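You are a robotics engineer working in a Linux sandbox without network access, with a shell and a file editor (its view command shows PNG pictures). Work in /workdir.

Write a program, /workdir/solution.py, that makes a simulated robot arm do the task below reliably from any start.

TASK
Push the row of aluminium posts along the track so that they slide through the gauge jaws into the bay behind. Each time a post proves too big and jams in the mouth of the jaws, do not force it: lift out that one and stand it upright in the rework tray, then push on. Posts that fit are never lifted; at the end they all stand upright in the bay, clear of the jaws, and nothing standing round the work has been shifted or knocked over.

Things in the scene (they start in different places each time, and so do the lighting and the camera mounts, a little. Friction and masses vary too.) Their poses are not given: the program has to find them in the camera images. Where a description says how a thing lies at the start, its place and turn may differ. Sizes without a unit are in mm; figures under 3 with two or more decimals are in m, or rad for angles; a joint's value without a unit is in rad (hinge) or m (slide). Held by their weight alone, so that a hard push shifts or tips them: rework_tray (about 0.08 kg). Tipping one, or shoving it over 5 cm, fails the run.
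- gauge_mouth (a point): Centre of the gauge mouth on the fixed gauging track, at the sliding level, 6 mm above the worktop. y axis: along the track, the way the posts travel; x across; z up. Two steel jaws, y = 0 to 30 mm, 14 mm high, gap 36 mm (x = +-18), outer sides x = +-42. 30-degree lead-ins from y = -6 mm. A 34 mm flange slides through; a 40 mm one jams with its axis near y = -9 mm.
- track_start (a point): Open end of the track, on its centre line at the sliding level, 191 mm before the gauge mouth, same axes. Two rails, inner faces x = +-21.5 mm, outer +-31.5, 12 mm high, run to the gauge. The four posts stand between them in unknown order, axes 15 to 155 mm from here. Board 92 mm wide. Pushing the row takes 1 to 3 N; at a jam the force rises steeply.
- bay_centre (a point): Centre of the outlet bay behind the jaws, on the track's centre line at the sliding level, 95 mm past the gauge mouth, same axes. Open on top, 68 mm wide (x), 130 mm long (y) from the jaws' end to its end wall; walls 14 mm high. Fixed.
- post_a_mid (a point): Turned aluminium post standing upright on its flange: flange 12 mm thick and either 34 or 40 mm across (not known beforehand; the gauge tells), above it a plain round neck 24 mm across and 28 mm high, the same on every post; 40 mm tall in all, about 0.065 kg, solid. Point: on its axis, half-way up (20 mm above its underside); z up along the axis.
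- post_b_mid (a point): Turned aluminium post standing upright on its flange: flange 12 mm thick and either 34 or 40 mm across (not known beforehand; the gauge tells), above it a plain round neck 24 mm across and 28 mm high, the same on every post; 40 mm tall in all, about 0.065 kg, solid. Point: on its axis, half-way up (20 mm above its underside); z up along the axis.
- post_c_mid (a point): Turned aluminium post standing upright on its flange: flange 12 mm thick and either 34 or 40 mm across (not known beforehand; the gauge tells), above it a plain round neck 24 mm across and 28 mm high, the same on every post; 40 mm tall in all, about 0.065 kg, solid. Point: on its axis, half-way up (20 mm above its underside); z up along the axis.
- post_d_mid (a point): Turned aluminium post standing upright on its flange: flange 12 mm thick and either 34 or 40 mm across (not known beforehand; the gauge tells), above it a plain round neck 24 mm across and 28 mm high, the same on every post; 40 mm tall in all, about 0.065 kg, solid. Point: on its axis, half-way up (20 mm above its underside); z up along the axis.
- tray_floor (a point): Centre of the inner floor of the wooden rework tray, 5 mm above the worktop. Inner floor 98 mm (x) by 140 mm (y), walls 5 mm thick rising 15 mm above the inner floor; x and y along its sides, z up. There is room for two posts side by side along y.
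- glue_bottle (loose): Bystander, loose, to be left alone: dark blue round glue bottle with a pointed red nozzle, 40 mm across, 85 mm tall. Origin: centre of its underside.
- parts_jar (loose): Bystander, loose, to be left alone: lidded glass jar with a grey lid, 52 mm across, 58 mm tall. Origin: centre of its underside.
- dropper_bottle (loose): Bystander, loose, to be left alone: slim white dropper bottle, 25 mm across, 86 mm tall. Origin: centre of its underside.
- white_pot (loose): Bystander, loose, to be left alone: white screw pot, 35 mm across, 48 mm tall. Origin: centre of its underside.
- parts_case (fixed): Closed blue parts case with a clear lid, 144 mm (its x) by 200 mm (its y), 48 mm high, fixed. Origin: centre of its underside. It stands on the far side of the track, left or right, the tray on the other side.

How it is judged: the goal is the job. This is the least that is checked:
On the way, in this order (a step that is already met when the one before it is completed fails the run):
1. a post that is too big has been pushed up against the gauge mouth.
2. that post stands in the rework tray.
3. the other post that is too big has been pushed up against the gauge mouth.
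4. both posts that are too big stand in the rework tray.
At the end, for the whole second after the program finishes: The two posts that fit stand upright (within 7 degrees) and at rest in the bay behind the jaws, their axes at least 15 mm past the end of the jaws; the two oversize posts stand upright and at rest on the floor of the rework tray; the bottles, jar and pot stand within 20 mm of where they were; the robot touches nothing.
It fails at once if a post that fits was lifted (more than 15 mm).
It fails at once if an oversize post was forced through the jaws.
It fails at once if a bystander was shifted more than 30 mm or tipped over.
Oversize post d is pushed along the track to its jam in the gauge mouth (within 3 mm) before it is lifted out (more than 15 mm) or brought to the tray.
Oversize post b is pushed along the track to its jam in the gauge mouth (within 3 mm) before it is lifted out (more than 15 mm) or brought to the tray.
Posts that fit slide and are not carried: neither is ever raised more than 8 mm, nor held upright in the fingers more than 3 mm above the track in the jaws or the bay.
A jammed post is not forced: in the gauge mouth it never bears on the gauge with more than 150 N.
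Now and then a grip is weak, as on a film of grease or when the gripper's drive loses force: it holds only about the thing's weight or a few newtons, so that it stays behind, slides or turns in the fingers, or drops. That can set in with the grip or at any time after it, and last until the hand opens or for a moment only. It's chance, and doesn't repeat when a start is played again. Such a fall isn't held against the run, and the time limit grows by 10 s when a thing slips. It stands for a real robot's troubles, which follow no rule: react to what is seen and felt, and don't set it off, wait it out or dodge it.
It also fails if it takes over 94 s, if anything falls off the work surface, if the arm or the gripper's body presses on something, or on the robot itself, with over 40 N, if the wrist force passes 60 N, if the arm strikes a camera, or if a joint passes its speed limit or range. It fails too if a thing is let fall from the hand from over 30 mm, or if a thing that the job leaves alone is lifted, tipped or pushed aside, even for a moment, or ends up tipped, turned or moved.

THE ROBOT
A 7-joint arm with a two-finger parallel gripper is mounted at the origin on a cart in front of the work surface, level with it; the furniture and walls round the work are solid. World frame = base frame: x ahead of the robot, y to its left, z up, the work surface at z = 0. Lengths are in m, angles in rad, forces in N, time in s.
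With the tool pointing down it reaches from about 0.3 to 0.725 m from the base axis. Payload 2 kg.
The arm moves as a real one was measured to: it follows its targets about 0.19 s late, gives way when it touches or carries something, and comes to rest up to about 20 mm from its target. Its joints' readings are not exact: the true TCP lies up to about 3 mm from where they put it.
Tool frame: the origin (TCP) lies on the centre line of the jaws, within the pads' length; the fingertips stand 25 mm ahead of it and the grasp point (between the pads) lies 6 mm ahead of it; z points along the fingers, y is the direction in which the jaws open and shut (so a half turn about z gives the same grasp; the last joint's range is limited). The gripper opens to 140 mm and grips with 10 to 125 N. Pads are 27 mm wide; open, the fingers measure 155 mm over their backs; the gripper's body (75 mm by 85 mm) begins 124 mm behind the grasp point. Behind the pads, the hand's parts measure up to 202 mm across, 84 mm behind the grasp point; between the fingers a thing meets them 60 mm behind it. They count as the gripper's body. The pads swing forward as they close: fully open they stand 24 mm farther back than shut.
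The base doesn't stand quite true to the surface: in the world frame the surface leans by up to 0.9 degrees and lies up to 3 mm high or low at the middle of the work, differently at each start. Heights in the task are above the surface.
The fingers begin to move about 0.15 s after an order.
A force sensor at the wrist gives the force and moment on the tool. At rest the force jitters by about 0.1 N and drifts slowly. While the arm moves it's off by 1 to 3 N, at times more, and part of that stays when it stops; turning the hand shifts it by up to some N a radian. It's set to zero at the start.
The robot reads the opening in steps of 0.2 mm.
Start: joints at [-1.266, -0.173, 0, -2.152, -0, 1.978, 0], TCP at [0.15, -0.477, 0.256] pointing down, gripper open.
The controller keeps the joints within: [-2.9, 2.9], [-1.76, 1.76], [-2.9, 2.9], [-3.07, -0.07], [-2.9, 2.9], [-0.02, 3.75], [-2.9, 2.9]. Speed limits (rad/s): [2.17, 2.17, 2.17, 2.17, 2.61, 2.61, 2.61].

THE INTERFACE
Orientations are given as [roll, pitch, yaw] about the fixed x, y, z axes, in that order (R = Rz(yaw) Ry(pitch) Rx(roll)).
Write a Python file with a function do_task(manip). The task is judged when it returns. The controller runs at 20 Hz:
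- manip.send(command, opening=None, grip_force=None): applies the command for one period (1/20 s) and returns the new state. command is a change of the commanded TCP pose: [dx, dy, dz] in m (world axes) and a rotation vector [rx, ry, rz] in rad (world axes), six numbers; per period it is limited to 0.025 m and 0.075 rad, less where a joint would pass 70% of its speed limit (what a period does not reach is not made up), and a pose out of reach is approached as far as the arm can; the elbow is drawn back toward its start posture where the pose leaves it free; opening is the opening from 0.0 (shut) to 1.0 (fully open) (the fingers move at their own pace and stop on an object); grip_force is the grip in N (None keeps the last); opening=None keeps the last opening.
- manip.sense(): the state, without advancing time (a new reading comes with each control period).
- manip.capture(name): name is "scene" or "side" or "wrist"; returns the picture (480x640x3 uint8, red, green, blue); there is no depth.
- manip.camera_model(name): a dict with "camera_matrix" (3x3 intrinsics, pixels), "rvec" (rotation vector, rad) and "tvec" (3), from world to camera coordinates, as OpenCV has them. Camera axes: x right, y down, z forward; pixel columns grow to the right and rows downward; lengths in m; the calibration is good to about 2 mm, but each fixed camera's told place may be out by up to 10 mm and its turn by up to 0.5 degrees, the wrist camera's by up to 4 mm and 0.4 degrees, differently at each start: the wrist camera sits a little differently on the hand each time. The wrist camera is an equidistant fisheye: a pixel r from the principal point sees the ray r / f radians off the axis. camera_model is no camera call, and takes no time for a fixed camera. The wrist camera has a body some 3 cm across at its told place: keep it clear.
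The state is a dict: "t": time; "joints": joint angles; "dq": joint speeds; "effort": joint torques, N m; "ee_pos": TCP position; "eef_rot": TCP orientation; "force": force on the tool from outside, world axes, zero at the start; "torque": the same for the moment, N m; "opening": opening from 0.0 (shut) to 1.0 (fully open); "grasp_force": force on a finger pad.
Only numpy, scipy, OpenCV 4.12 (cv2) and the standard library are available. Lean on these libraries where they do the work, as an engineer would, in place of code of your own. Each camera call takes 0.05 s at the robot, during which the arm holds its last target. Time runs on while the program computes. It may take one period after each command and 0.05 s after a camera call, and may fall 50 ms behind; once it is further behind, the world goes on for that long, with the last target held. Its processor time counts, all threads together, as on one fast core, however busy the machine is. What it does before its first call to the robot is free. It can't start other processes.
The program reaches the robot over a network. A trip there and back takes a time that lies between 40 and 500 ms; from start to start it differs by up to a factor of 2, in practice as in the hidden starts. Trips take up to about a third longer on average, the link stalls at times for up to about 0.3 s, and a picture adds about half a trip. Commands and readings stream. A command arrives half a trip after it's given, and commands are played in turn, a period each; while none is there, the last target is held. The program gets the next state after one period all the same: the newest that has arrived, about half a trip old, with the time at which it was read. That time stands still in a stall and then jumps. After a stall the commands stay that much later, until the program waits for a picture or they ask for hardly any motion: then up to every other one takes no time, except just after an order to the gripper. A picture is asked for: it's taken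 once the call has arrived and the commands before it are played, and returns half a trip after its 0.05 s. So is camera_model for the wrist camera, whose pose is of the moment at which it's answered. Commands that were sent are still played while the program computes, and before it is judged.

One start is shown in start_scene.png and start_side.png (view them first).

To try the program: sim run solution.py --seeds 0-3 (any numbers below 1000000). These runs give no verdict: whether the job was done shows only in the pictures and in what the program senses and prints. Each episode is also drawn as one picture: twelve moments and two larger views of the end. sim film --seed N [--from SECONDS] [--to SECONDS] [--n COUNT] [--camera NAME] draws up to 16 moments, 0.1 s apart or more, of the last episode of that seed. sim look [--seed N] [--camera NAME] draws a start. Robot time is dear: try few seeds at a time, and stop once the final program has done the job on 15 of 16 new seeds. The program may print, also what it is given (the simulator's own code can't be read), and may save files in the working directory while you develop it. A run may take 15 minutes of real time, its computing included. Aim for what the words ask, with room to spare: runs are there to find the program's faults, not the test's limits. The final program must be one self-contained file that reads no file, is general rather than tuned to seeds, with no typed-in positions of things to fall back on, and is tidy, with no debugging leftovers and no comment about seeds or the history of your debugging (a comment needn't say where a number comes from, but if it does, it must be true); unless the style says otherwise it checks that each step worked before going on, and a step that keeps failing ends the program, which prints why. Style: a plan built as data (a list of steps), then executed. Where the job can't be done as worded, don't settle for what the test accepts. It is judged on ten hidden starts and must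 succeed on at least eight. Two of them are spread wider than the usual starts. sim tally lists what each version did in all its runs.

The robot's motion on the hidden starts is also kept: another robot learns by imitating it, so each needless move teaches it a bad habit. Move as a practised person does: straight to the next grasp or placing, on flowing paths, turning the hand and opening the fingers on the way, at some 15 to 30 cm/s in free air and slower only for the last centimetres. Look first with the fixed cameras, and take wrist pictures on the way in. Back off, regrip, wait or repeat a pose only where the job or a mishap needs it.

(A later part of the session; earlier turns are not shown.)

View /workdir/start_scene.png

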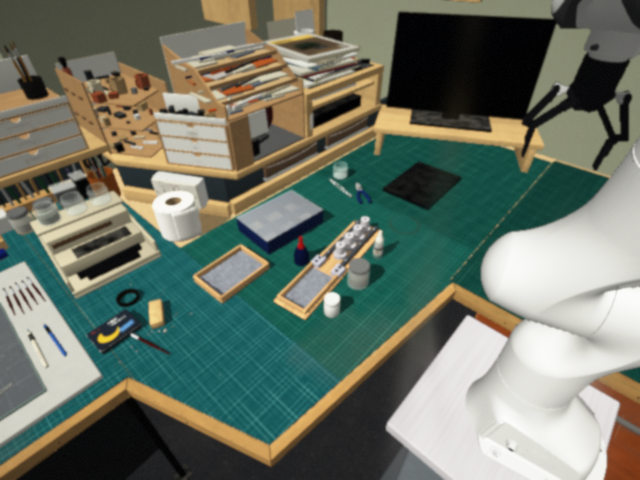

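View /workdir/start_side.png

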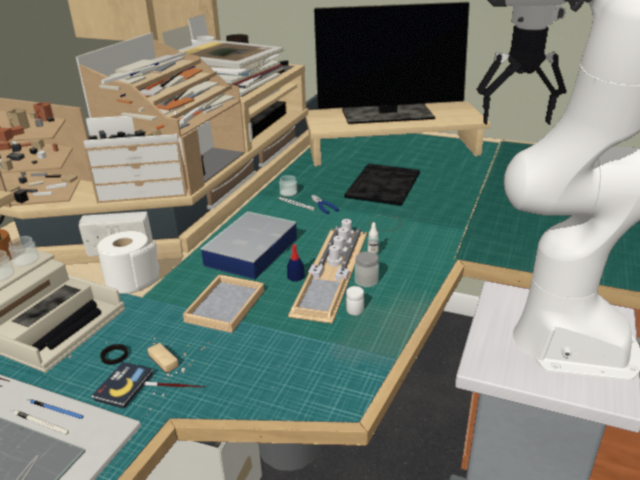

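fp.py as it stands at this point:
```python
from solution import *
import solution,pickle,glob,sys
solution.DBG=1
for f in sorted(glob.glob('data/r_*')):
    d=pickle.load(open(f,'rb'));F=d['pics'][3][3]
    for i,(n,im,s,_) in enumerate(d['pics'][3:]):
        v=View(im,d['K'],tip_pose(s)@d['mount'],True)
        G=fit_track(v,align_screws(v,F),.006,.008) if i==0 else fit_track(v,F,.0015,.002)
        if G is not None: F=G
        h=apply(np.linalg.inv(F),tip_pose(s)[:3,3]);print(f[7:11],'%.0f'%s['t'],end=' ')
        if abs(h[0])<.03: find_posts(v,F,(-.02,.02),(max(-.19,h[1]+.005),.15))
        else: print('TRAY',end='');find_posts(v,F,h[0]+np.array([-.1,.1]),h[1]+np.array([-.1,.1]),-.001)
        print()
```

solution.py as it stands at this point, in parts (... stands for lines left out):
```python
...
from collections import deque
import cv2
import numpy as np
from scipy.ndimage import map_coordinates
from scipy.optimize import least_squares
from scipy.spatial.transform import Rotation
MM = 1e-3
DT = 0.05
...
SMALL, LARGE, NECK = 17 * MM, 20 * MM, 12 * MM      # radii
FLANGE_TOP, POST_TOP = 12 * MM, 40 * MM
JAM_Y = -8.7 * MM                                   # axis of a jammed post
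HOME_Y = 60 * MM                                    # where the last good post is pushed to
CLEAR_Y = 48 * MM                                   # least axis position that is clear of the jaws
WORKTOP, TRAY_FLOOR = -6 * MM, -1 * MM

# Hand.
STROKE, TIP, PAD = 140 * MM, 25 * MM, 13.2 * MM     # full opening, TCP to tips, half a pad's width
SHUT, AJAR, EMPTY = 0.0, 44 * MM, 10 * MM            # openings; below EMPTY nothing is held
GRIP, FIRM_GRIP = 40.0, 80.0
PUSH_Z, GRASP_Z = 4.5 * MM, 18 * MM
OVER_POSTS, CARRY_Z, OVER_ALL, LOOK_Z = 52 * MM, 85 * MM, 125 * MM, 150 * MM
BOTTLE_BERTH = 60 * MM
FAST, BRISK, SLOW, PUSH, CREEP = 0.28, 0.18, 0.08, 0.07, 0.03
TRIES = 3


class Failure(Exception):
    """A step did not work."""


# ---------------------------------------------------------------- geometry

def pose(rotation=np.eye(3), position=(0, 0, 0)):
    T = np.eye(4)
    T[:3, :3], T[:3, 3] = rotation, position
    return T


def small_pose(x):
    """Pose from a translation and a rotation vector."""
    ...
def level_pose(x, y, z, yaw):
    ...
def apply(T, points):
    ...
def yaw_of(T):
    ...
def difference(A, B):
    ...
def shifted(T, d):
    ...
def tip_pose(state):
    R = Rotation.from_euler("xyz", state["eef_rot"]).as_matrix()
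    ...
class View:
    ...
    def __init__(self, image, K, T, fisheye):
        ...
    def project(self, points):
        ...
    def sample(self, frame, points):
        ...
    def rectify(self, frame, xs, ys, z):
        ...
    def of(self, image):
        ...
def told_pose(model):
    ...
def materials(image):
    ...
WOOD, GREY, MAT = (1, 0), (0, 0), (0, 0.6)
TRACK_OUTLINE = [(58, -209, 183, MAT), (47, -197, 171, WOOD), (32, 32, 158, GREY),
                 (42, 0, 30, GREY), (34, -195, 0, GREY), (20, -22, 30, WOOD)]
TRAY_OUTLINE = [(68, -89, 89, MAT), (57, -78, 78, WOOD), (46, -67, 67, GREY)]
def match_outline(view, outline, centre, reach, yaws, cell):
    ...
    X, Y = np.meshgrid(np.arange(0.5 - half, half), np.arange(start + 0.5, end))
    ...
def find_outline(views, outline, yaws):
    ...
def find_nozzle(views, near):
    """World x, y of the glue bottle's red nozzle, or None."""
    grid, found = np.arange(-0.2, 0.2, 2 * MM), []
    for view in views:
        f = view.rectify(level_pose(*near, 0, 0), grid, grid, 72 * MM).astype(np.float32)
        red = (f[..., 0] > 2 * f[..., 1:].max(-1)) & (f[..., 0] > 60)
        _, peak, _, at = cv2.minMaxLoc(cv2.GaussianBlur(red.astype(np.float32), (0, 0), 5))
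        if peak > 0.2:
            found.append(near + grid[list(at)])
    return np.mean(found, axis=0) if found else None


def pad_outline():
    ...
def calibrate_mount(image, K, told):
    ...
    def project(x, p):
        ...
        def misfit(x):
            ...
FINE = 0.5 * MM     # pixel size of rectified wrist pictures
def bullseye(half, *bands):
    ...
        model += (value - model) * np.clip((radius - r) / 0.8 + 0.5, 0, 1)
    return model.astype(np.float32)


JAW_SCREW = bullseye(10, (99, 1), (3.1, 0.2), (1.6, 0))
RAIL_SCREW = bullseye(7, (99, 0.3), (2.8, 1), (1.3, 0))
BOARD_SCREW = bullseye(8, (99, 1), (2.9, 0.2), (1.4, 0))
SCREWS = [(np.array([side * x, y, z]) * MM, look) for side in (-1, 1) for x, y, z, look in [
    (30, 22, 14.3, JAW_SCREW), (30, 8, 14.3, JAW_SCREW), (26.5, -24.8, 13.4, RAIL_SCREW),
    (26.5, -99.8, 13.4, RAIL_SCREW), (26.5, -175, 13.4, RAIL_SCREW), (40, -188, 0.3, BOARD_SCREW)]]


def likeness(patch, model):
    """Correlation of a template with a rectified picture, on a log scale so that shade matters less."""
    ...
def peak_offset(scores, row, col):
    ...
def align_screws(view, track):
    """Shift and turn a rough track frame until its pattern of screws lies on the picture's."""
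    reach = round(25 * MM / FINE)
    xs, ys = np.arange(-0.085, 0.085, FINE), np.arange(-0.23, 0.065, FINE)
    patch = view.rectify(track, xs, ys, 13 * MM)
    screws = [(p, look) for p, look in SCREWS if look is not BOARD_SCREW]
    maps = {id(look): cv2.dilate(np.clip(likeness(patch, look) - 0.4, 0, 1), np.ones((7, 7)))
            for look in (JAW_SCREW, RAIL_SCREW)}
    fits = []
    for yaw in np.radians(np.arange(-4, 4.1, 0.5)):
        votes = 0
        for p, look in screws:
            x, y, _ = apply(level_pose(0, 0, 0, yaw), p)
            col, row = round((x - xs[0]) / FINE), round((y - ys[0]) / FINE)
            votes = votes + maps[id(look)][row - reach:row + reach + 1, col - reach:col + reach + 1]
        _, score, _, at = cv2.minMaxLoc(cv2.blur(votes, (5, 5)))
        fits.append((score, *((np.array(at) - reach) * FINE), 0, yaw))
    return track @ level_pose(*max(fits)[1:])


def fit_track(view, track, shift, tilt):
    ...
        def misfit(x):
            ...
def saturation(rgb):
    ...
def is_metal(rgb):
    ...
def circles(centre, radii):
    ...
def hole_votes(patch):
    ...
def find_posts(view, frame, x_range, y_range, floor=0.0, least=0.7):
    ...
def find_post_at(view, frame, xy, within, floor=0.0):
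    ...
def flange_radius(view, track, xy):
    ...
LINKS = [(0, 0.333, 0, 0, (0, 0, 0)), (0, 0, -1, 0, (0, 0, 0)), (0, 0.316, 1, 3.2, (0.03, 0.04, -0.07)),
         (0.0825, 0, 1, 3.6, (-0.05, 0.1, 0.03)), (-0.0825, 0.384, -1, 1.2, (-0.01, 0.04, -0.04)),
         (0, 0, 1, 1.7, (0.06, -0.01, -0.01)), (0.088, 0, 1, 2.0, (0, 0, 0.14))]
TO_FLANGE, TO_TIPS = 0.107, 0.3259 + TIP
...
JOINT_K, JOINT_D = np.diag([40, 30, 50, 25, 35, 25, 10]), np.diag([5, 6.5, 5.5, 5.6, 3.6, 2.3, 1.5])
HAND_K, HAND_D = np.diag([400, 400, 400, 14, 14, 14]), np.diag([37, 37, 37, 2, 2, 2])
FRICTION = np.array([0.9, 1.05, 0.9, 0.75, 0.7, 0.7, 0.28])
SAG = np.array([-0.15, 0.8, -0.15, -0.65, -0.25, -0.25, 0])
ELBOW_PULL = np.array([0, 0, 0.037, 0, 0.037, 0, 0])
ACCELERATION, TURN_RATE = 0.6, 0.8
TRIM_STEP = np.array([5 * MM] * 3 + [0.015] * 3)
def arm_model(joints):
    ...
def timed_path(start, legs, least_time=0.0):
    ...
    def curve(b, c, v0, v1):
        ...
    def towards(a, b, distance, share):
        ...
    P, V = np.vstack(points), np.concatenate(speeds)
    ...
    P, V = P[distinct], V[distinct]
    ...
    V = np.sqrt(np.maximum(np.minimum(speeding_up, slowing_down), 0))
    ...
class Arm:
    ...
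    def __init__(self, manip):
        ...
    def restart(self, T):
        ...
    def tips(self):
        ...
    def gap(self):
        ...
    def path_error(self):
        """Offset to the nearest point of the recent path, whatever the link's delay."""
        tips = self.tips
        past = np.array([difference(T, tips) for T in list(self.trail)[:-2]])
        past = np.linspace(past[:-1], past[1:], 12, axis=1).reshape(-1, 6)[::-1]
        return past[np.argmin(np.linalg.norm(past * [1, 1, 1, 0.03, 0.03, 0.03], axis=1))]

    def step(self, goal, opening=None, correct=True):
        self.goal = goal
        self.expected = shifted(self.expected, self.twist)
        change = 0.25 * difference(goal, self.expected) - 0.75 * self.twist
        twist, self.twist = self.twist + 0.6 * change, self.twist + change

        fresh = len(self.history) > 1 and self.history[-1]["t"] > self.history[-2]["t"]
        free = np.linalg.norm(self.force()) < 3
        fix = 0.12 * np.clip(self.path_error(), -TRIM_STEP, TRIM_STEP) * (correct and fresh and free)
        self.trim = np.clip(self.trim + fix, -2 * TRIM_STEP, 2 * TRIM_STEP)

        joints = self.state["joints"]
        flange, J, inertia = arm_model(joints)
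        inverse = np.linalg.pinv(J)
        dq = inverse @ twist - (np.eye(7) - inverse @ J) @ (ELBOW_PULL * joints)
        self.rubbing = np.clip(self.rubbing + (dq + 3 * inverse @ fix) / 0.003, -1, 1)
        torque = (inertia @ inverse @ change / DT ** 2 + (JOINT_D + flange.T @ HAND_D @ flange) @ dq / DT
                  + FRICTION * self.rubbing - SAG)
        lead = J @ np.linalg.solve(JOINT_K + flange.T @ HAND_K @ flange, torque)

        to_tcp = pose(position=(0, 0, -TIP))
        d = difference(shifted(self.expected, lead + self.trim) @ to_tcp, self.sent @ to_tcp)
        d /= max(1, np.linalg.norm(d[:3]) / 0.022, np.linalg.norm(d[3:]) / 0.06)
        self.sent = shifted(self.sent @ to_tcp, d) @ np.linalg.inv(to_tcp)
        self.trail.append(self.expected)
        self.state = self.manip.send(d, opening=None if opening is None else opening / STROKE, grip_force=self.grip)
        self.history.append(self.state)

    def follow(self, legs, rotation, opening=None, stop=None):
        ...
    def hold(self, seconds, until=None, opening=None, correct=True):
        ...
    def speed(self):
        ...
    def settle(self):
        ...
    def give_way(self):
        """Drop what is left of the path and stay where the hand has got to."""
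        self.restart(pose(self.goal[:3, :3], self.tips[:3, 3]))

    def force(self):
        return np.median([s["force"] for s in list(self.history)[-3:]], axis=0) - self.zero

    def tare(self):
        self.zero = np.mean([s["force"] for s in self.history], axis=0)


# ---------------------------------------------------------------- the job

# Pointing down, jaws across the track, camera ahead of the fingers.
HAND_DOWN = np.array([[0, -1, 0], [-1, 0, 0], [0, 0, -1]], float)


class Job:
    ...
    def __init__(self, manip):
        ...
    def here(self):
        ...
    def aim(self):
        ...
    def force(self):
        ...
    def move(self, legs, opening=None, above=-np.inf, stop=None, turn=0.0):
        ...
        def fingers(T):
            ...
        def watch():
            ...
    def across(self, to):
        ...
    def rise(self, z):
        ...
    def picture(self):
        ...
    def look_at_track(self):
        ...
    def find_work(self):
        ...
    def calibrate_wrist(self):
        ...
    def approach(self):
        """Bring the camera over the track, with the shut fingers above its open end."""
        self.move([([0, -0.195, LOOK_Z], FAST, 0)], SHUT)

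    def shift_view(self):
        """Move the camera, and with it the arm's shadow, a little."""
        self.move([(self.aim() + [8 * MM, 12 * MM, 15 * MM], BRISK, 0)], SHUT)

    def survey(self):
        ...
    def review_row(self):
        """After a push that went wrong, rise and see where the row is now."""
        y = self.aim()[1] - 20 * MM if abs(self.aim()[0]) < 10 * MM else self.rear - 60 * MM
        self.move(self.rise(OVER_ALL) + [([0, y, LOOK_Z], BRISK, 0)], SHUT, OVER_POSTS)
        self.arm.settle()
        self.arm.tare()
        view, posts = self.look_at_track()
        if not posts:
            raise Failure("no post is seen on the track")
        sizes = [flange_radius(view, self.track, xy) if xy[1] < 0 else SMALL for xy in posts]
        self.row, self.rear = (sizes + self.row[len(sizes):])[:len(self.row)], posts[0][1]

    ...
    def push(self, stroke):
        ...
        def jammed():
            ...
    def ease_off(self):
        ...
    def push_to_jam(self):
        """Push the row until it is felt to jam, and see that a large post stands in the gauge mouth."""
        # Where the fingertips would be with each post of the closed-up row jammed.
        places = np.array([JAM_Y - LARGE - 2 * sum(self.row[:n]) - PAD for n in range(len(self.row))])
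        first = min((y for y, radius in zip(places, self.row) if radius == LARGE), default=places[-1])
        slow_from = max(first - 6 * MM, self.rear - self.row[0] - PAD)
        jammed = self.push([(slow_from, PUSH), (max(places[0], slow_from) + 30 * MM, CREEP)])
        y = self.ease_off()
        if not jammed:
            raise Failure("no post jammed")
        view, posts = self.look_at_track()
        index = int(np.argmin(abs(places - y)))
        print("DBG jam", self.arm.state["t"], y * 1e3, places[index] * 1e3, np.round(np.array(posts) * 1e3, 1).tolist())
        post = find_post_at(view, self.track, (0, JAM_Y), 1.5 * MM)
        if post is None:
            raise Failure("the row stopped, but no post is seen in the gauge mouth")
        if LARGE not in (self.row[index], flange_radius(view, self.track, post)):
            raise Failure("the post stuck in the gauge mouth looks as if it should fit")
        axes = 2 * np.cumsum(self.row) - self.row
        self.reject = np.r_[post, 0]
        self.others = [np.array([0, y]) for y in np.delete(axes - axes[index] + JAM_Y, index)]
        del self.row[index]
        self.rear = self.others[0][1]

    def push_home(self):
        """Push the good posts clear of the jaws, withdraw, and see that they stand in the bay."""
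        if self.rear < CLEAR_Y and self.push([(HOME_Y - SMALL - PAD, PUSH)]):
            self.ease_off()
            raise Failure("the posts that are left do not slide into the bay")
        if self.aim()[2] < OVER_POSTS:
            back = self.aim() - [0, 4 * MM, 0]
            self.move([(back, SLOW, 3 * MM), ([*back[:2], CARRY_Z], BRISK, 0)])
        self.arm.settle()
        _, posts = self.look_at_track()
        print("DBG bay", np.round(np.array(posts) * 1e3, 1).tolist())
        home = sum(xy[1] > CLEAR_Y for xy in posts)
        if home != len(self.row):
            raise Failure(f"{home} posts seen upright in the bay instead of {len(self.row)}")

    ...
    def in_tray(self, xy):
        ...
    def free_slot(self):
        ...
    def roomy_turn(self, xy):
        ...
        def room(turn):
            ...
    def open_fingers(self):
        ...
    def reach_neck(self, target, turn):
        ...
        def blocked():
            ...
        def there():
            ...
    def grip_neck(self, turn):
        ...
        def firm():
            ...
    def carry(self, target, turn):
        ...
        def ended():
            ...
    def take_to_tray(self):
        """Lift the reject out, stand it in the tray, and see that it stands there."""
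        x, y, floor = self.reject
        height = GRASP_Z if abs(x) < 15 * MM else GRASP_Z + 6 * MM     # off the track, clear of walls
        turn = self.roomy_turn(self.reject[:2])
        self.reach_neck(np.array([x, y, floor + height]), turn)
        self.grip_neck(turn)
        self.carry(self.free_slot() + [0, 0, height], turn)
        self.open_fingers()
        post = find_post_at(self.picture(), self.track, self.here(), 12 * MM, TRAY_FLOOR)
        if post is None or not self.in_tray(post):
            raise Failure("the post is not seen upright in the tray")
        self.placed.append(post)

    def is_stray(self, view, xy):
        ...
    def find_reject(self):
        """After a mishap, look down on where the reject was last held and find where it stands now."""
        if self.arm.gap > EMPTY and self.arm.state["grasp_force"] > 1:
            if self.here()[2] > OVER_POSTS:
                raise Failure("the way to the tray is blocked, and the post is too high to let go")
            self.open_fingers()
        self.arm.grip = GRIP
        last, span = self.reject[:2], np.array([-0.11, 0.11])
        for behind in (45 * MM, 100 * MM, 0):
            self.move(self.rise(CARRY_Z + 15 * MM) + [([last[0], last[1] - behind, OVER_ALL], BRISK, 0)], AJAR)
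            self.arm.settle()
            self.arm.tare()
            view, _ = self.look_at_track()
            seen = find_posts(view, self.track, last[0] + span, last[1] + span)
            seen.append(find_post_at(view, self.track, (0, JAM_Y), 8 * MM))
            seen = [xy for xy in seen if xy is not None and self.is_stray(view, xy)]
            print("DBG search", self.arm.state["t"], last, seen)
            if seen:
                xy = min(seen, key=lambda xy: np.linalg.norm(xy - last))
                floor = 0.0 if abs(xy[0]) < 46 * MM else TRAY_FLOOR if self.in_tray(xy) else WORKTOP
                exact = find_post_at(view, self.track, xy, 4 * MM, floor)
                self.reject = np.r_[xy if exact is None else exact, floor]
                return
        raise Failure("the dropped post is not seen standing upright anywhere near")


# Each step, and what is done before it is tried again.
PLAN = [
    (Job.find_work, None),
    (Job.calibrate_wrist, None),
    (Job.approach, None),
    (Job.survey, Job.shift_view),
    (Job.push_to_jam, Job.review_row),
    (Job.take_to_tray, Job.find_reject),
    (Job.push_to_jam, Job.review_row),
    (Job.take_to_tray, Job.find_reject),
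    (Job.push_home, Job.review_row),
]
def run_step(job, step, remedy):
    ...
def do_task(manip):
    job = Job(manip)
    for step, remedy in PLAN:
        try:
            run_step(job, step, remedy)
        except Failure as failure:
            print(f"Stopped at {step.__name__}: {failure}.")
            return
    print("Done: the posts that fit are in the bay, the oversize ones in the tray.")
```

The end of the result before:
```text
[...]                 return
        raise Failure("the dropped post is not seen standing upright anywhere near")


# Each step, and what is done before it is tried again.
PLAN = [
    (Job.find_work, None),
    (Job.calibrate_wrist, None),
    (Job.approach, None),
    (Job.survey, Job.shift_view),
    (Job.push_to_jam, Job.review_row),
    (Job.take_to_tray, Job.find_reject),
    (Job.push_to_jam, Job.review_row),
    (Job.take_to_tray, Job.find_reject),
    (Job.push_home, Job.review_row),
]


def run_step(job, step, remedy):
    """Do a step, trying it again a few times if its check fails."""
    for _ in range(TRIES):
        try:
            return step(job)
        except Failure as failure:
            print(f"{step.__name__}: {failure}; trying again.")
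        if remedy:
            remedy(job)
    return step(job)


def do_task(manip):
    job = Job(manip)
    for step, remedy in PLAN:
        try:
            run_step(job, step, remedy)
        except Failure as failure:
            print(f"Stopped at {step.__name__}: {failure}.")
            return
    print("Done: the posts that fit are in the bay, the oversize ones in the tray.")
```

```bash
cd /workdir; cat > mg.py <<'E'
from solution import *
import pickle,glob
np.set_printoptions(precision=0,suppress=True,linewidth=200)
for f in sorted(glob.glob('data/r_*')):
    d=pickle.load(open(f,'rb'));o=[]
    vs=[View(materials(p[1]),d['models'][p[0]]['camera_matrix'],told_pose(d['models'][p[0]]),False) for p in d['pics'][:2]]
    for ol,ys in ((TRACK_OUTLINE,np.arange(-180,180,6)),(TRAY_OUTLINE,np.arange(-90,90,10))):
        sc,r=match_outline(vs[0],ol,(.55,0),.3,np.radians(ys),6)
        o+=['%.2f'%sc]+['%.2f'%match_outline(v,ol,r[:2],.045,r[2]+np.radians(np.arange(-6,7)),3)[0] for v in vs]
        if ol is TRACK_OUTLINE:
            o+=['alt%.2f'%match_outline(vs[0],ol,(.55,0),.3,r[2]+np.radians(np.arange(30,330,6)),6)[0]]
        else: o+=['alt%.2f'%match_outline(vs[0],ol,(.55,0),.3,r[2]+np.radians(np.arange(40,150,10)),6)[0]]
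    F0=d['pics'][3][3];F=d['pics'][4][3];e=apply(np.linalg.inv(F0),F[:3,3])*1e3;o+=['trk',e[:2],'%.1f'%np.degrees(yaw_of(F)-yaw_of(F0))]
    for n,im,s,F in d['pics'][4:]:
        v=View(im,d['K'],tip_pose(s)@d['mount'],True);h=apply(np.linalg.inv(F),tip_pose(s)[:3,3])
        if h[0]>.08 and h[2]<.03:
            T=F@d['tray'];Tl=level_pose(*T[:2,3],0,yaw_of(T));w=View(materials(im),v.K,pose(position=(0,0,-T[2,3]))@v.T,True)
            sc,r=match_outline(w,TRAY_OUTLINE,T[:2,3],.024,yaw_of(T)+np.radians(np.arange(-5,6)),2);o+=['tray',apply(np.linalg.inv(Tl),[*r[:2],0])[:2]*1e3,'%.2f'%sc];break
    n,im,s,F=d['pics'][4];v=View(im,d['K'],tip_pose(s)@d['mount'],True);xs=np.arange(.03,.14,.001);ys=np.arange(-.07,.08,.001)
    p=v.rectify(F,xs,ys,.02).astype(int);m=(p[...,2]>1.3*p[...,1]+3)|(p[...,0]>2*p[...,1]);m=cv2.distanceTransform(m.astype('u1'),2,3);r,c=np.unravel_index(m.argmax(),m.shape)
    o+=['bottle',np.array([xs[c],ys[r]])*1e3,d['bottle']*1e3]
    print(f[7:11],*o)
E
python mg.py
```

```text
3063 0.56 0.66 0.65 alt0.46 0.75 0.80 0.84 alt0.40 trk [12. -8.] -0.5 tray [-2.  0.] 0.65 bottle [70.  9.] [57. 19.]
3080 0.66 0.68 0.61 alt0.50 0.59 0.58 0.60 alt0.38 trk [ 6. -8.] -0.4 bottle [75. 28.] [63. 35.]
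3102 0.59 0.61 0.58 alt0.43 0.74 0.72 0.68 alt0.37 trk [  8. -19.] 0.1 tray [-2. -2.] 0.70 bottle [128.  -9.] [59. 33.]
3112 0.65 0.68 0.65 alt0.49 0.75 0.77 0.71 alt0.40 trk [ 0. -7.] -0.8 tray [-4.  6.] 0.78 bottle [81. 14.] [58. 24.]
3127 0.53 0.63 0.58 alt0.41 0.70 0.71 0.73 alt0.37 trk [ 12. -10.] -0.0 tray [0. 0.] 0.62 bottle [140.  13.] [63.  2.]
3128 0.62 0.66 0.66 alt0.49 0.72 0.69 0.68 alt0.38 trk [ 7. -5.] -0.9 tray [-4.  2.] 0.77 bottle [110.  74.] [63. 23.]
3147 0.57 0.60 0.53 alt0.40 0.72 0.70 0.64 alt0.40 trk [-0. -9.] -0.9 tray [4. 2.] 0.67 bottle [ 72. -10.] [61. -3.]
3155 0.59 0.65 0.65 alt0.44 0.64 0.63 0.64 alt0.39 trk [14. -8.] -0.8 tray [-2.  8.] 0.77 bottle [67. 14.] [62. 25.]
3157 0.53 0.67 0.61 alt0.40 0.77 0.78 0.71 alt0.40 trk [ 6. -9.] -0.4 tray [-4.  2.] 0.75 bottle [ 72. -13.] [61. -2.]
3165 0.64 0.70 0.65 alt0.53 0.89 0.91 0.79 alt0.41 trk [ 12. -16.] -1.1 bottle [75. -4.] [65. 11.]
3166 0.66 0.66 0.59 alt0.51 0.81 0.76 0.71 alt0.41 trk [  2. -10.] -0.7 bottle [ 71. -18.] [ 57. -10.]
3177 0.58 0.61 0.60 alt0.47 0.68 0.67 0.69 alt0.33 trk [  5. -16.] -0.6 tray [-2.  6.] 0.78 bottle [ 70. -13.] [ 60. -17.]
3189 0.62 0.74 0.73 alt0.51 0.82 0.78 0.80 alt0.41 trk [  7. -25.] -1.5 tray [ 0. -0.] 0.76 bottle [77.  9.] [64. 20.]
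3211 0.60 0.70 0.69 alt0.48 0.71 0.69 0.64 alt0.40 trk [ 2. -7.] -1.2 tray [-10.   8.] 0.76 bottle [63.  4.] [61. 21.]
3214 0.63 0.62 0.57 alt0.46 0.77 0.76 0.75 alt0.38 trk [ 8. -9.] -0.8 bottle [63.  5.] [59. 23.]
3217 0.63 0.74 0.74 alt0.42 0.75 0.74 0.71 alt0.41 trk [2. 2.] -0.8 tray [-8.  4.] 0.74 bottle [ 72. -19.] [ 65. -12.]
3218 0.58 0.72 0.66 alt0.45 0.73 0.76 0.66 alt0.44 trk [ 4. -9.] -1.2 tray [-12.   8.] 0.76 bottle [140.  54.] [65. 17.]
3245 0.67 0.69 0.71 alt0.53 0.72 0.73 0.75 alt0.40 trk [  8. -22.] -1.5 bottle [73. -4.] [61.  7.]
3261 0.61 0.62 0.65 alt0.48 0.72 0.70 0.72 alt0.40 trk [-4. -3.] -1.4 bottle [140. -22.] [59.  3.]
3301 0.59 0.60 0.56 alt0.49 0.72 0.73 0.68 alt0.37 trk [  4. -10.] -1.0 tray [0. 2.] 0.76 bottle [85. 40.] [59. 39.]
3340 0.65 0.69 0.63 alt0.50 0.76 0.75 0.75 alt0.41 trk [  5. -13.] -0.6 tray [-4.  4.] 0.66 bottle [73. 26.] [58. 32.]
3345 0.68 0.69 0.64 alt0.50 0.80 0.79 0.72 alt0.42 trk [-1. -4.] -1.3 bottle [ 74. -10.] [64.  1.]
3397 0.63 0.69 0.69 alt0.52 0.72 0.73 0.71 alt0.41 trk [-2. -4.] -0.7 tray [15.  7.] 0.56 bottle [61. 11.] [62. 38.]
3401 0.70 0.72 0.73 alt0.55 0.76 0.78 0.74 alt0.38 trk [ -2. -18.] -1.8 tray [-4. 10.] 0.67 bottle [82. 22.] [70. 26.]
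3467 0.76 0.78 0.78 alt0.62 0.72 0.70 0.71 alt0.43 trk [ 3. -7.] -1.1 tray [0. 8.] 0.62 bottle [ 85. -18.] [ 69. -12.]
3471 0.61 0.64 0.62 alt0.48 0.80 0.81 0.77 alt0.42 trk [ 1. -9.] -0.8 tray [-4.  2.] 0.62 bottle [ 75. -28.] [ 65. -18.]
3531 0.60 0.71 0.65 alt0.46 0.75 0.77 0.77 alt0.38 trk [-5. -6.] -0.5 tray [-4. -2.] 0.65 bottle [72. -3.] [64.  6.]
```

```bash
cd /workdir; python - <<'E'
import re
s=open('solution.py').read()
s=re.sub(r"\n *print\(\"DBG.*","",s)
s=s.replace("reach = round(25 * MM / FINE)","reach = round(40 * MM / FINE)").replace("np.arange(-0.085, 0.085, FINE), np.arange(-0.23, 0.065, FINE)","np.arange(-0.09, 0.09, FINE), np.arange(-0.23, 0.075, FINE)")
s=s.replace("grid, grid, 72 * MM)","grid, grid, 61 * MM)")
s=s.replace("self.move([([0, -0.195, LOOK_Z], FAST, 0)], SHUT)","self.move([([0, LOOK_Y, LOOK_Z], FAST, 0)], SHUT)")
s=s.replace("""        self.move([(self.aim() + [8 * MM, 12 * MM, 15 * MM], BRISK, 0)], SHUT)""","""        x, _, z = self.aim()
        self.move([([x + 8 * MM, LOOK_Y, z + 15 * MM], BRISK, 0)], SHUT)""")
s=s.replace("""    def tare(self):
        self.zero = np.mean([s["force"] for s in self.history], axis=0)
""","""    def tare(self):
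        \"\"\"Take the force sensor's drift out, unless the hand is plainly touching something.\"\"\"
        if np.linalg.norm(self.force()) < 5:
            self.zero = np.mean([s["force"] for s in self.history], axis=0)
""")
s=s.replace("""        view, posts = self.look_at_track()
        index =""","""        view, _ = self.look_at_track()
        index =""")
s=s.replace("""        self.rear = self.others[0][1]
""","""        self.rear = self.others[0][1]
        print(f"A post is jammed in the gauge mouth, at y = {post[1] / MM:.0f} mm.")
""")
s=s.replace("""        self.placed.append(post)
""","""        self.placed.append(post)
        print("It stands in the tray.")
""")
s=s.replace("""        home = sum(xy[1] > CLEAR_Y for xy in posts)
        if home != len(self.row):
            raise Failure(f"{home} posts seen upright in the bay instead of {len(self.row)}")
""","""        home = [round(y / MM) for _, y in posts if y > CLEAR_Y]
        if len(home) != len(self.row):
            raise Failure(f"{len(home)} posts seen upright in the bay instead of {len(self.row)}")
        print(f"The posts that fit stand in the bay, at y = {home} mm.")
""")
s=s.replace('print("Done: the posts that fit are in the bay, the oversize ones in the tray.")','print("Done.")')
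a=s.index("# Hand.\n");b=s.index("class Failure")
s=s[:a]+'''# Hand.
STROKE, TIP, PAD = 140 * MM, 25 * MM, 13.2 * MM     # full opening, TCP to tips, half a pad's width
SHUT, AJAR, EMPTY = 0.0, 44 * MM, 10 * MM           # openings; below EMPTY nothing is held
GRIP, FIRM_GRIP = 40.0, 80.0                        # N

# Where the fingertips go, and how fast.
PUSH_Z = 4.5 * MM                                   # on the flange, so that a pushed post does not tip
GRASP_Z = 18 * MM                                   # on the neck, above the jaws
OVER_POSTS = 52 * MM
CARRY_Z = 85 * MM                                   # a held post clears the row and the parts case
OVER_ALL = 125 * MM                                 # it also clears the bottles
LOOK_Y, LOOK_Z = -202 * MM, 150 * MM                # the wrist camera sees the whole track
BOTTLE_BERTH = 60 * MM
FAST, BRISK, SLOW, PUSH, CREEP = 0.28, 0.18, 0.08, 0.07, 0.03   # m/s
TRIES = 3


'''+s[b:]
s=s.replace("""    def step(self, goal, opening=None, correct=True):
        self.goal = goal
""","""    def step(self, goal, opening=None, correct=True):
        \"\"\"One period towards a goal pose; with correct, what error remains is trimmed out.\"\"\"
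        # The motion to be made is the goal, smoothed by a critically damped filter.
        self.goal = goal
""")
s=s.replace("""        joints = self.state["joints"]
        flange, J""","""        # The target leads by the spring stretch that gives the torque for that motion.
        joints = self.state["joints"]
        flange, J""")
s=s.replace("# Each step, and what is done before it is tried again.","# ---------------------------------------------------------------- the plan\n\n# Each step, and what is done before it is tried again.")
s=s.replace("SCREWS = [(np.array","# Screw heads on the track, mirrored in x: place (mm) and look.\nSCREWS = [(np.array")
open('solution.py','w').write(s)
E
awk 'length>112{print FILENAME":"FNR": "length}' solution.py; grep -n "DBG\|seed" solution.py; python -c "import solution"; sim run solution.py --seeds 100-107 | grep -v "drawn, picture\|  printed"
```

```text
solution.py:479: 116
seed 100: ran (30.05 s, 0.36 s of it while the program computed)
  peaks (forces smoothed over 0.04 s; joint_speed as a share of its limit): {'wrist_N': 12.4, 'joint_speed': 0.53}
    A post is jammed in the gauge mouth, at y = -9 mm.
    It stands in the tray.
    A post is jammed in the gauge mouth, at y = -8 mm.
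    It stands in the tray.
    The posts that fit stand in the bay, at y = [58, 92] mm.
    Done.
seed 101: ran (30.97 s, 0.33 s of it while the program computed)
  peaks (forces smoothed over 0.04 s; joint_speed as a share of its limit): {'wrist_N': 12.3, 'joint_speed': 0.55}
    A post is jammed in the gauge mouth, at y = -9 mm.
    It stands in the tray.
    A post is jammed in the gauge mouth, at y = -9 mm.
    It stands in the tray.
    The posts that fit stand in the bay, at y = [59, 91] mm.
    Done.
seed 102: ran (31.53 s, 0.35 s of it while the program computed)
  peaks (forces smoothed over 0.04 s; joint_speed as a share of its limit): {'wrist_N': 9.16, 'joint_speed': 0.38}
    A post is jammed in the gauge mouth, at y = -9 mm.
    It stands in the tray.
    A post is jammed in the gauge mouth, at y = -8 mm.
    It stands in the tray.
    The posts that fit stand in the bay, at y = [58, 92] mm.
    Done.
seed 103: ran (31.17 s, 0.35 s of it while the program computed)
  peaks (forces smoothed over 0.04 s; joint_speed as a share of its limit): {'wrist_N': 10.13, 'joint_speed': 0.36}
    A post is jammed in the gauge mouth, at y = -9 mm.
    It stands in the tray.
    A post is jammed in the gauge mouth, at y = -8 mm.
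    It stands in the tray.
    The posts that fit stand in the bay, at y = [61, 94] mm.
    Done.
seed 104: ran (30.48 s, 0.32 s of it while the program computed)
  peaks (forces smoothed over 0.04 s; joint_speed as a share of its limit): {'wrist_N': 13.25, 'joint_speed': 0.47}
    A post is jammed in the gauge mouth, at y = -9 mm.
    It stands in the tray.
    A post is jammed in the gauge mouth, at y = -9 mm.
    It stands in the tray.
    The posts that fit stand in the bay, at y = [58, 92] mm.
    Done.
seed 105: ran (30.57 s, 0.33 s of it while the program computed)
  peaks (forces smoothed over 0.04 s; joint_speed as a share of its limit): {'wrist_N': 13.08, 'joint_speed': 0.51}
    A post is jammed in the gauge mouth, at y = -8 mm.
    It stands in the tray.
    A post is jammed in the gauge mouth, at y = -8 mm.
    It stands in the tray.
    The posts that fit stand in the bay, at y = [58, 91] mm.
    Done.
seed 106: ran (31.92 s, 0.31 s of it while the program computed)
  peaks (forces smoothed over 0.04 s; joint_speed as a share of its limit): {'wrist_N': 12.34, 'joint_speed': 0.51}
    A post is jammed in the gauge mouth, at y = -9 mm.
    It stands in the tray.
    A post is jammed in the gauge mouth, at y = -8 mm.
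    It stands in the tray.
    The posts that fit stand in the bay, at y = [59, 93] mm.
    Done.
seed 107: ran (28.75 s, 0.35 s of it while the program computed)
  peaks (forces smoothed over 0.04 s; joint_speed as a share of its limit): {'wrist_N': 12.39, 'joint_speed': 0.43}
    A post is jammed in the gauge mouth, at y = -9 mm.
    It stands in the tray.
    A post is jammed in the gauge mouth, at y = -8 mm.
    It stands in the tray.
    The posts that fit stand in the bay, at y = [58, 91] mm.
    Done.
8 run
```

```bash
cd /workdir; sim film --seed 100 --n 2 --camera side; sim film --seed 100 --from 7 --to 13 --n 16 --camera side; ls -t pics | head -4; python -c "
import cv2,glob
for f in glob.glob('pics/part*100*'): print(f,cv2.imread(f).shape)"
```

```text
picture: /workdir/pics/part_1_100.png
picture: /workdir/pics/part_2_100.png
part_2_100.png
part_1_100.png
film_45_107.png
film_45_106.png
pics/part_2_100.png (900, 1200, 3)
pics/part_1_100.png (450, 1200, 3)
```

View /workdir/pics/part_2_100.png

```bash
cd /workdir; cat > ends.py <<'E'
import subprocess,sys,cv2,numpy as np
rows=[]
for s in range(int(sys.argv[1]),int(sys.argv[2])+1):
    f=subprocess.run(f'sim film --seed {s} --n 2 --camera side'.split(),capture_output=True,text=True).stdout.split()[-1]
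    im=cv2.imread(f);a,b=im[130:360,150:430],im[130:360,750:1030]
    r=np.hstack([a,b,np.clip(cv2.absdiff(a,b).astype(int)*3,0,255).astype('u1')]);r=cv2.resize(r,None,fx=1.2,fy=1.2);cv2.putText(r,str(s),(5,20),0,.6,(0,255,255),2);rows.append(r)
cv2.imwrite('w.png',np.vstack([np.hstack(rows[i:i+2]) for i in range(0,len(rows),2)]))
E
python ends.py 100 107
```

View /workdir/w.png

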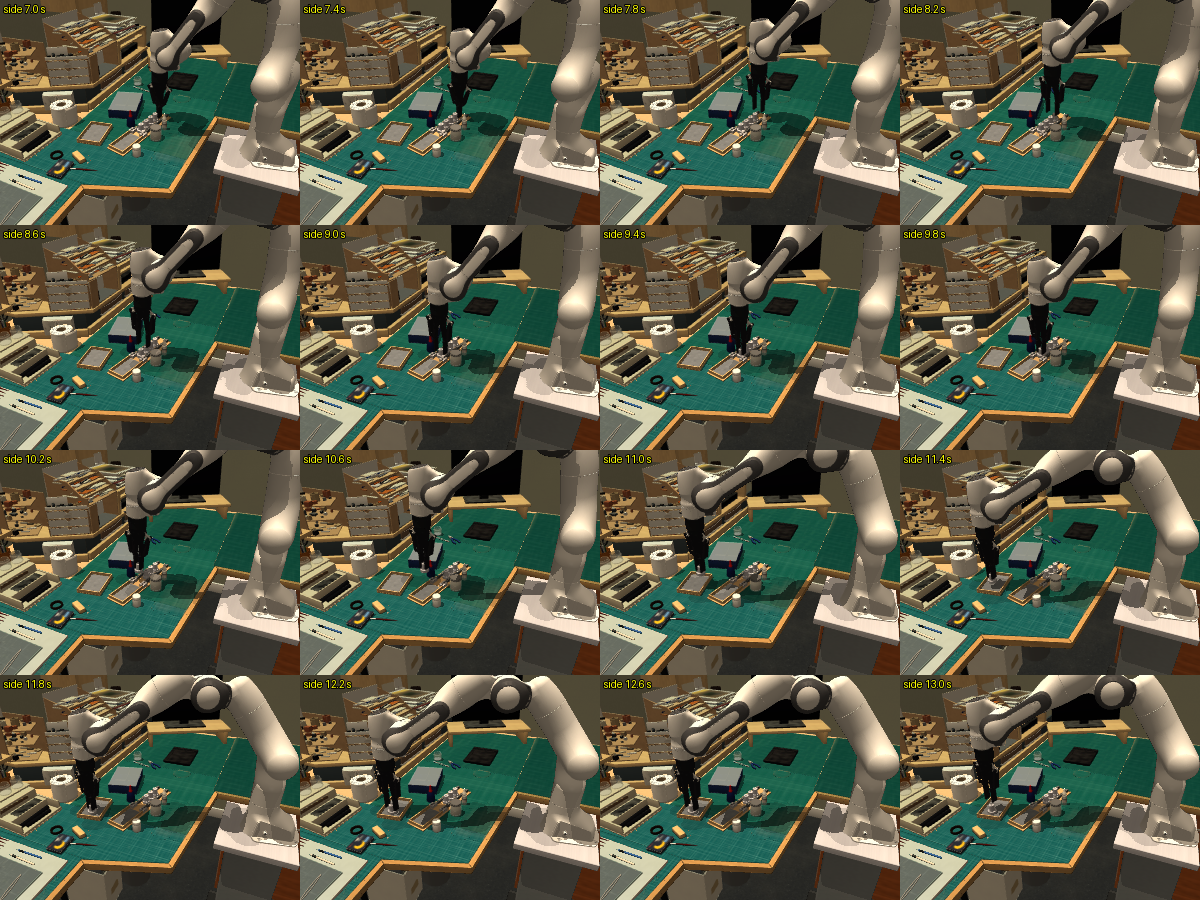

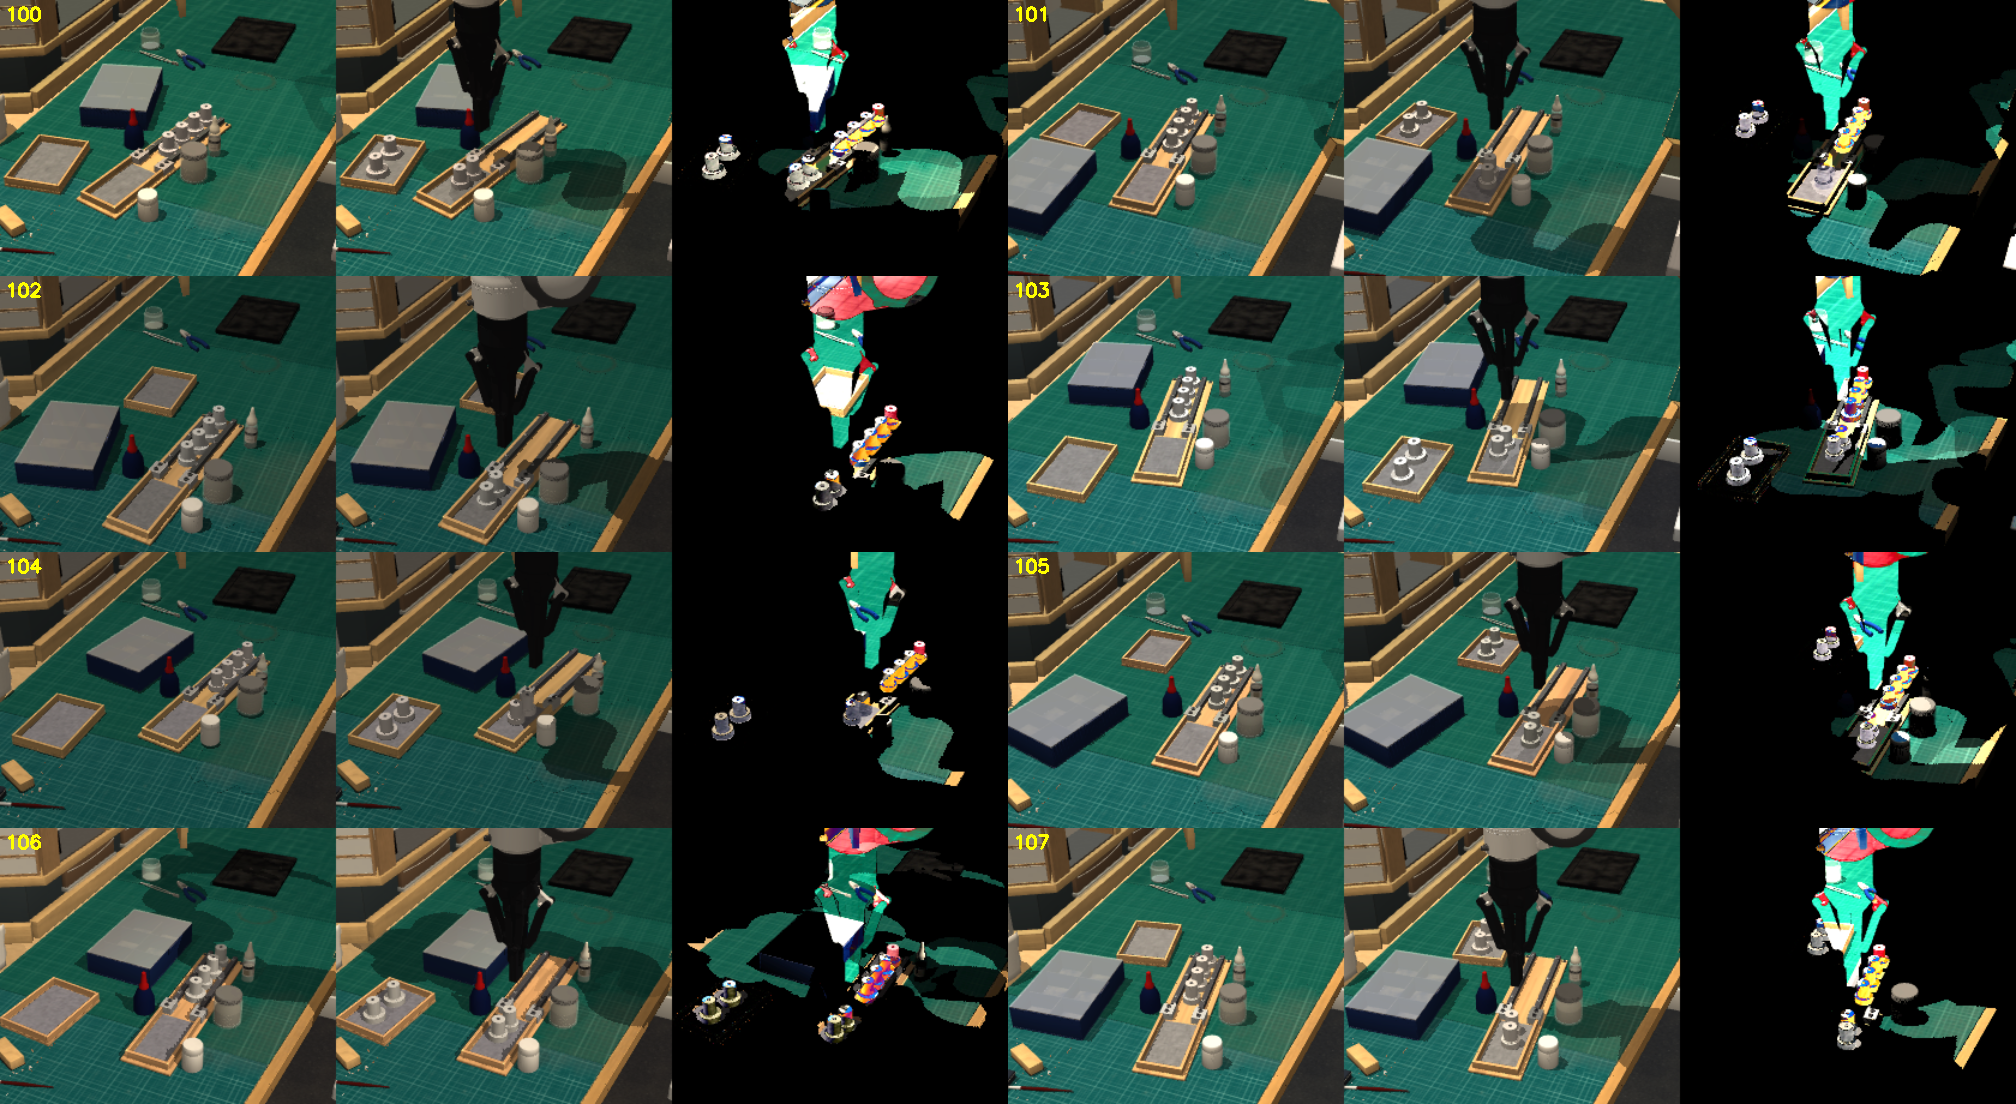

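```bash
cd /workdir; sim run solution.py --seeds 108-115 | grep -v "drawn, picture\|  printed\|A post is jammed\|It stands"; python ends.py 108 115; sim tally
```

View /workdir/w.png

```text
seed 108: ran (29.97 s, 0.34 s of it while the program computed)
  peaks (forces smoothed over 0.04 s; joint_speed as a share of its limit): {'wrist_N': 11.25, 'joint_speed': 0.52}
    The posts that fit stand in the bay, at y = [59, 91] mm.
    Done.
seed 109: ran (30.12 s, 0.33 s of it while the program computed)
  peaks (forces smoothed over 0.04 s; joint_speed as a share of its limit): {'wrist_N': 12.75, 'joint_speed': 0.46}
    The posts that fit stand in the bay, at y = [59, 93] mm.
    Done.
seed 110: ran (31.14 s, 0.32 s of it while the program computed)
  peaks (forces smoothed over 0.04 s; joint_speed as a share of its limit): {'wrist_N': 12.37, 'joint_speed': 0.38}
    The posts that fit stand in the bay, at y = [58, 91] mm.
    Done.
seed 111: ran (34.67 s, 0.39 s of it while the program computed)
  peaks (forces smoothed over 0.04 s; joint_speed as a share of its limit): {'wrist_N': 8.85, 'joint_speed': 0.45}
    take_to_tray: the post slipped out of the fingers; trying again.
    The posts that fit stand in the bay, at y = [59, 92] mm.
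    Done.
seed 112: ran (29.77 s, 0.32 s of it while the program computed)
  peaks (forces smoothed over 0.04 s; joint_speed as a share of its limit): {'wrist_N': 10.07, 'joint_speed': 0.53}
    The posts that fit stand in the bay, at y = [61, 95] mm.
    Done.
seed 113: ran (31.48 s, 0.35 s of it while the program computed)
  peaks (forces smoothed over 0.04 s; joint_speed as a share of its limit): {'wrist_N': 12.3, 'joint_speed': 0.5}
    The posts that fit stand in the bay, at y = [59, 92] mm.
    Done.
seed 114: ran (29.5 s, 0.36 s of it while the program computed)
  peaks (forces smoothed over 0.04 s; joint_speed as a share of its limit): {'wrist_N': 10.22, 'joint_speed': 0.52}
    The posts that fit stand in the bay, at y = [57, 90] mm.
    Done.
seed 115: ran (29.38 s, 0.38 s of it while the program computed)
  peaks (forces smoothed over 0.04 s; joint_speed as a share of its limit): {'wrist_N': 11.65, 'joint_speed': 0.52}
    The posts that fit stand in the bay, at y = [59, 92] mm.
    Done.
8 run
version 1, probe0.py: 8 runs, on seeds 0-7; peak wrist force 0 N, highest fall 0 mm, largest shift of a thing to be left alone 0 mm
version 2, probe1.py: 2 runs, on seeds 0-1; peak wrist force 1 N, highest fall 0 mm, largest shift of a thing to be left alone 2 mm
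version 3, dev.py: 2 runs, on seeds 0-1; peak wrist force 13 N, highest fall 0 mm, largest shift of a thing to be left alone 0 mm
version 4, dev.py: 6 runs, on seeds 2-7; peak wrist force 13 N, highest fall 0 mm, largest shift of a thing to be left alone 0 mm
version 5, dev.py: 8 runs, on seeds 8-15; peak wrist force 14 N, highest fall 0 mm, largest shift of a thing to be left alone 0 mm
version 6, dev.py: 6 runs, on seeds 16-21; peak wrist force 13 N, highest fall 52 mm, largest shift of a thing to be left alone 0 mm
version 7, dev.py: 5 runs, on seeds 22-26; peak wrist force 13 N, highest fall 37 mm, largest shift of a thing to be left alone 1 mm
version 8, solution.py as it stands: 16 runs, on seeds 100-115; peak wrist force 13 N, highest fall 1 mm, largest shift of a thing to be left alone 0 mm
```

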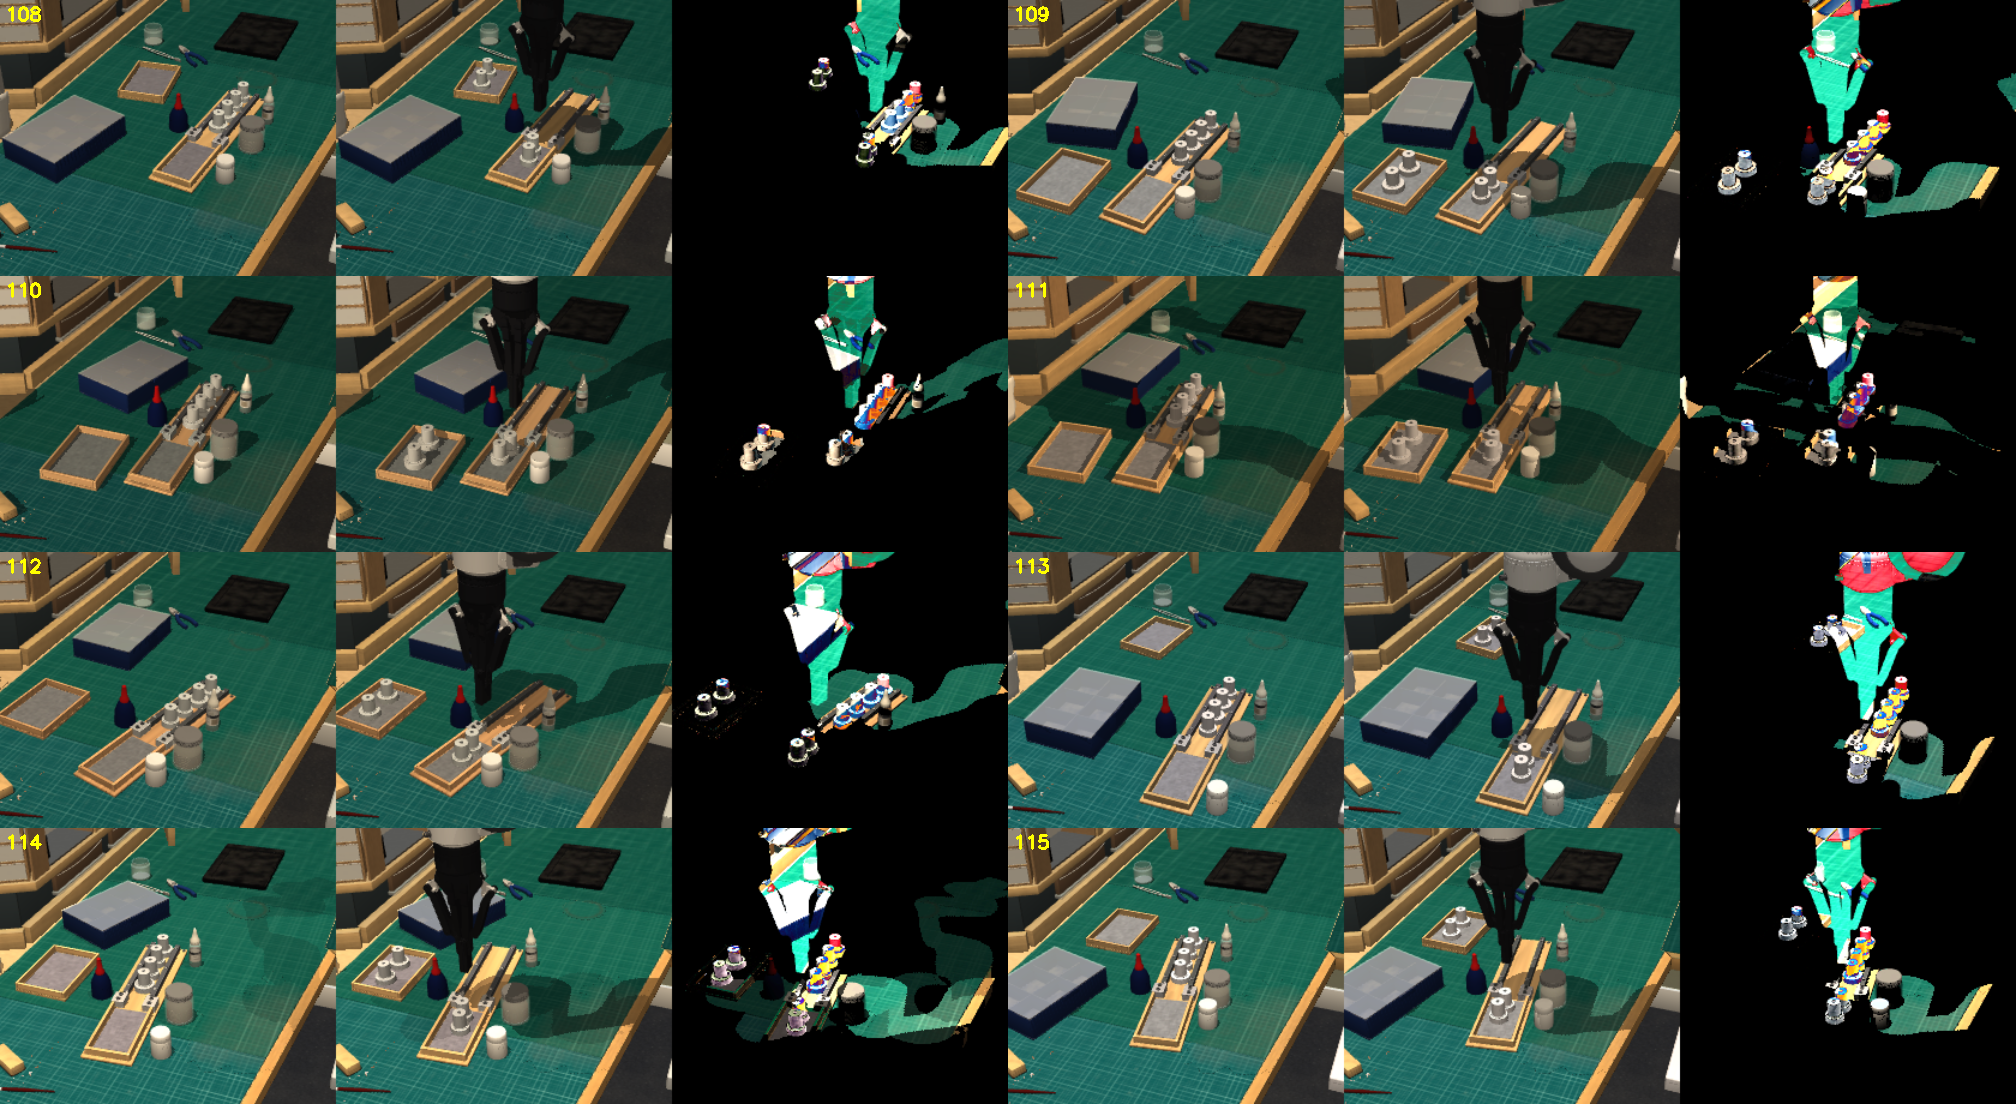

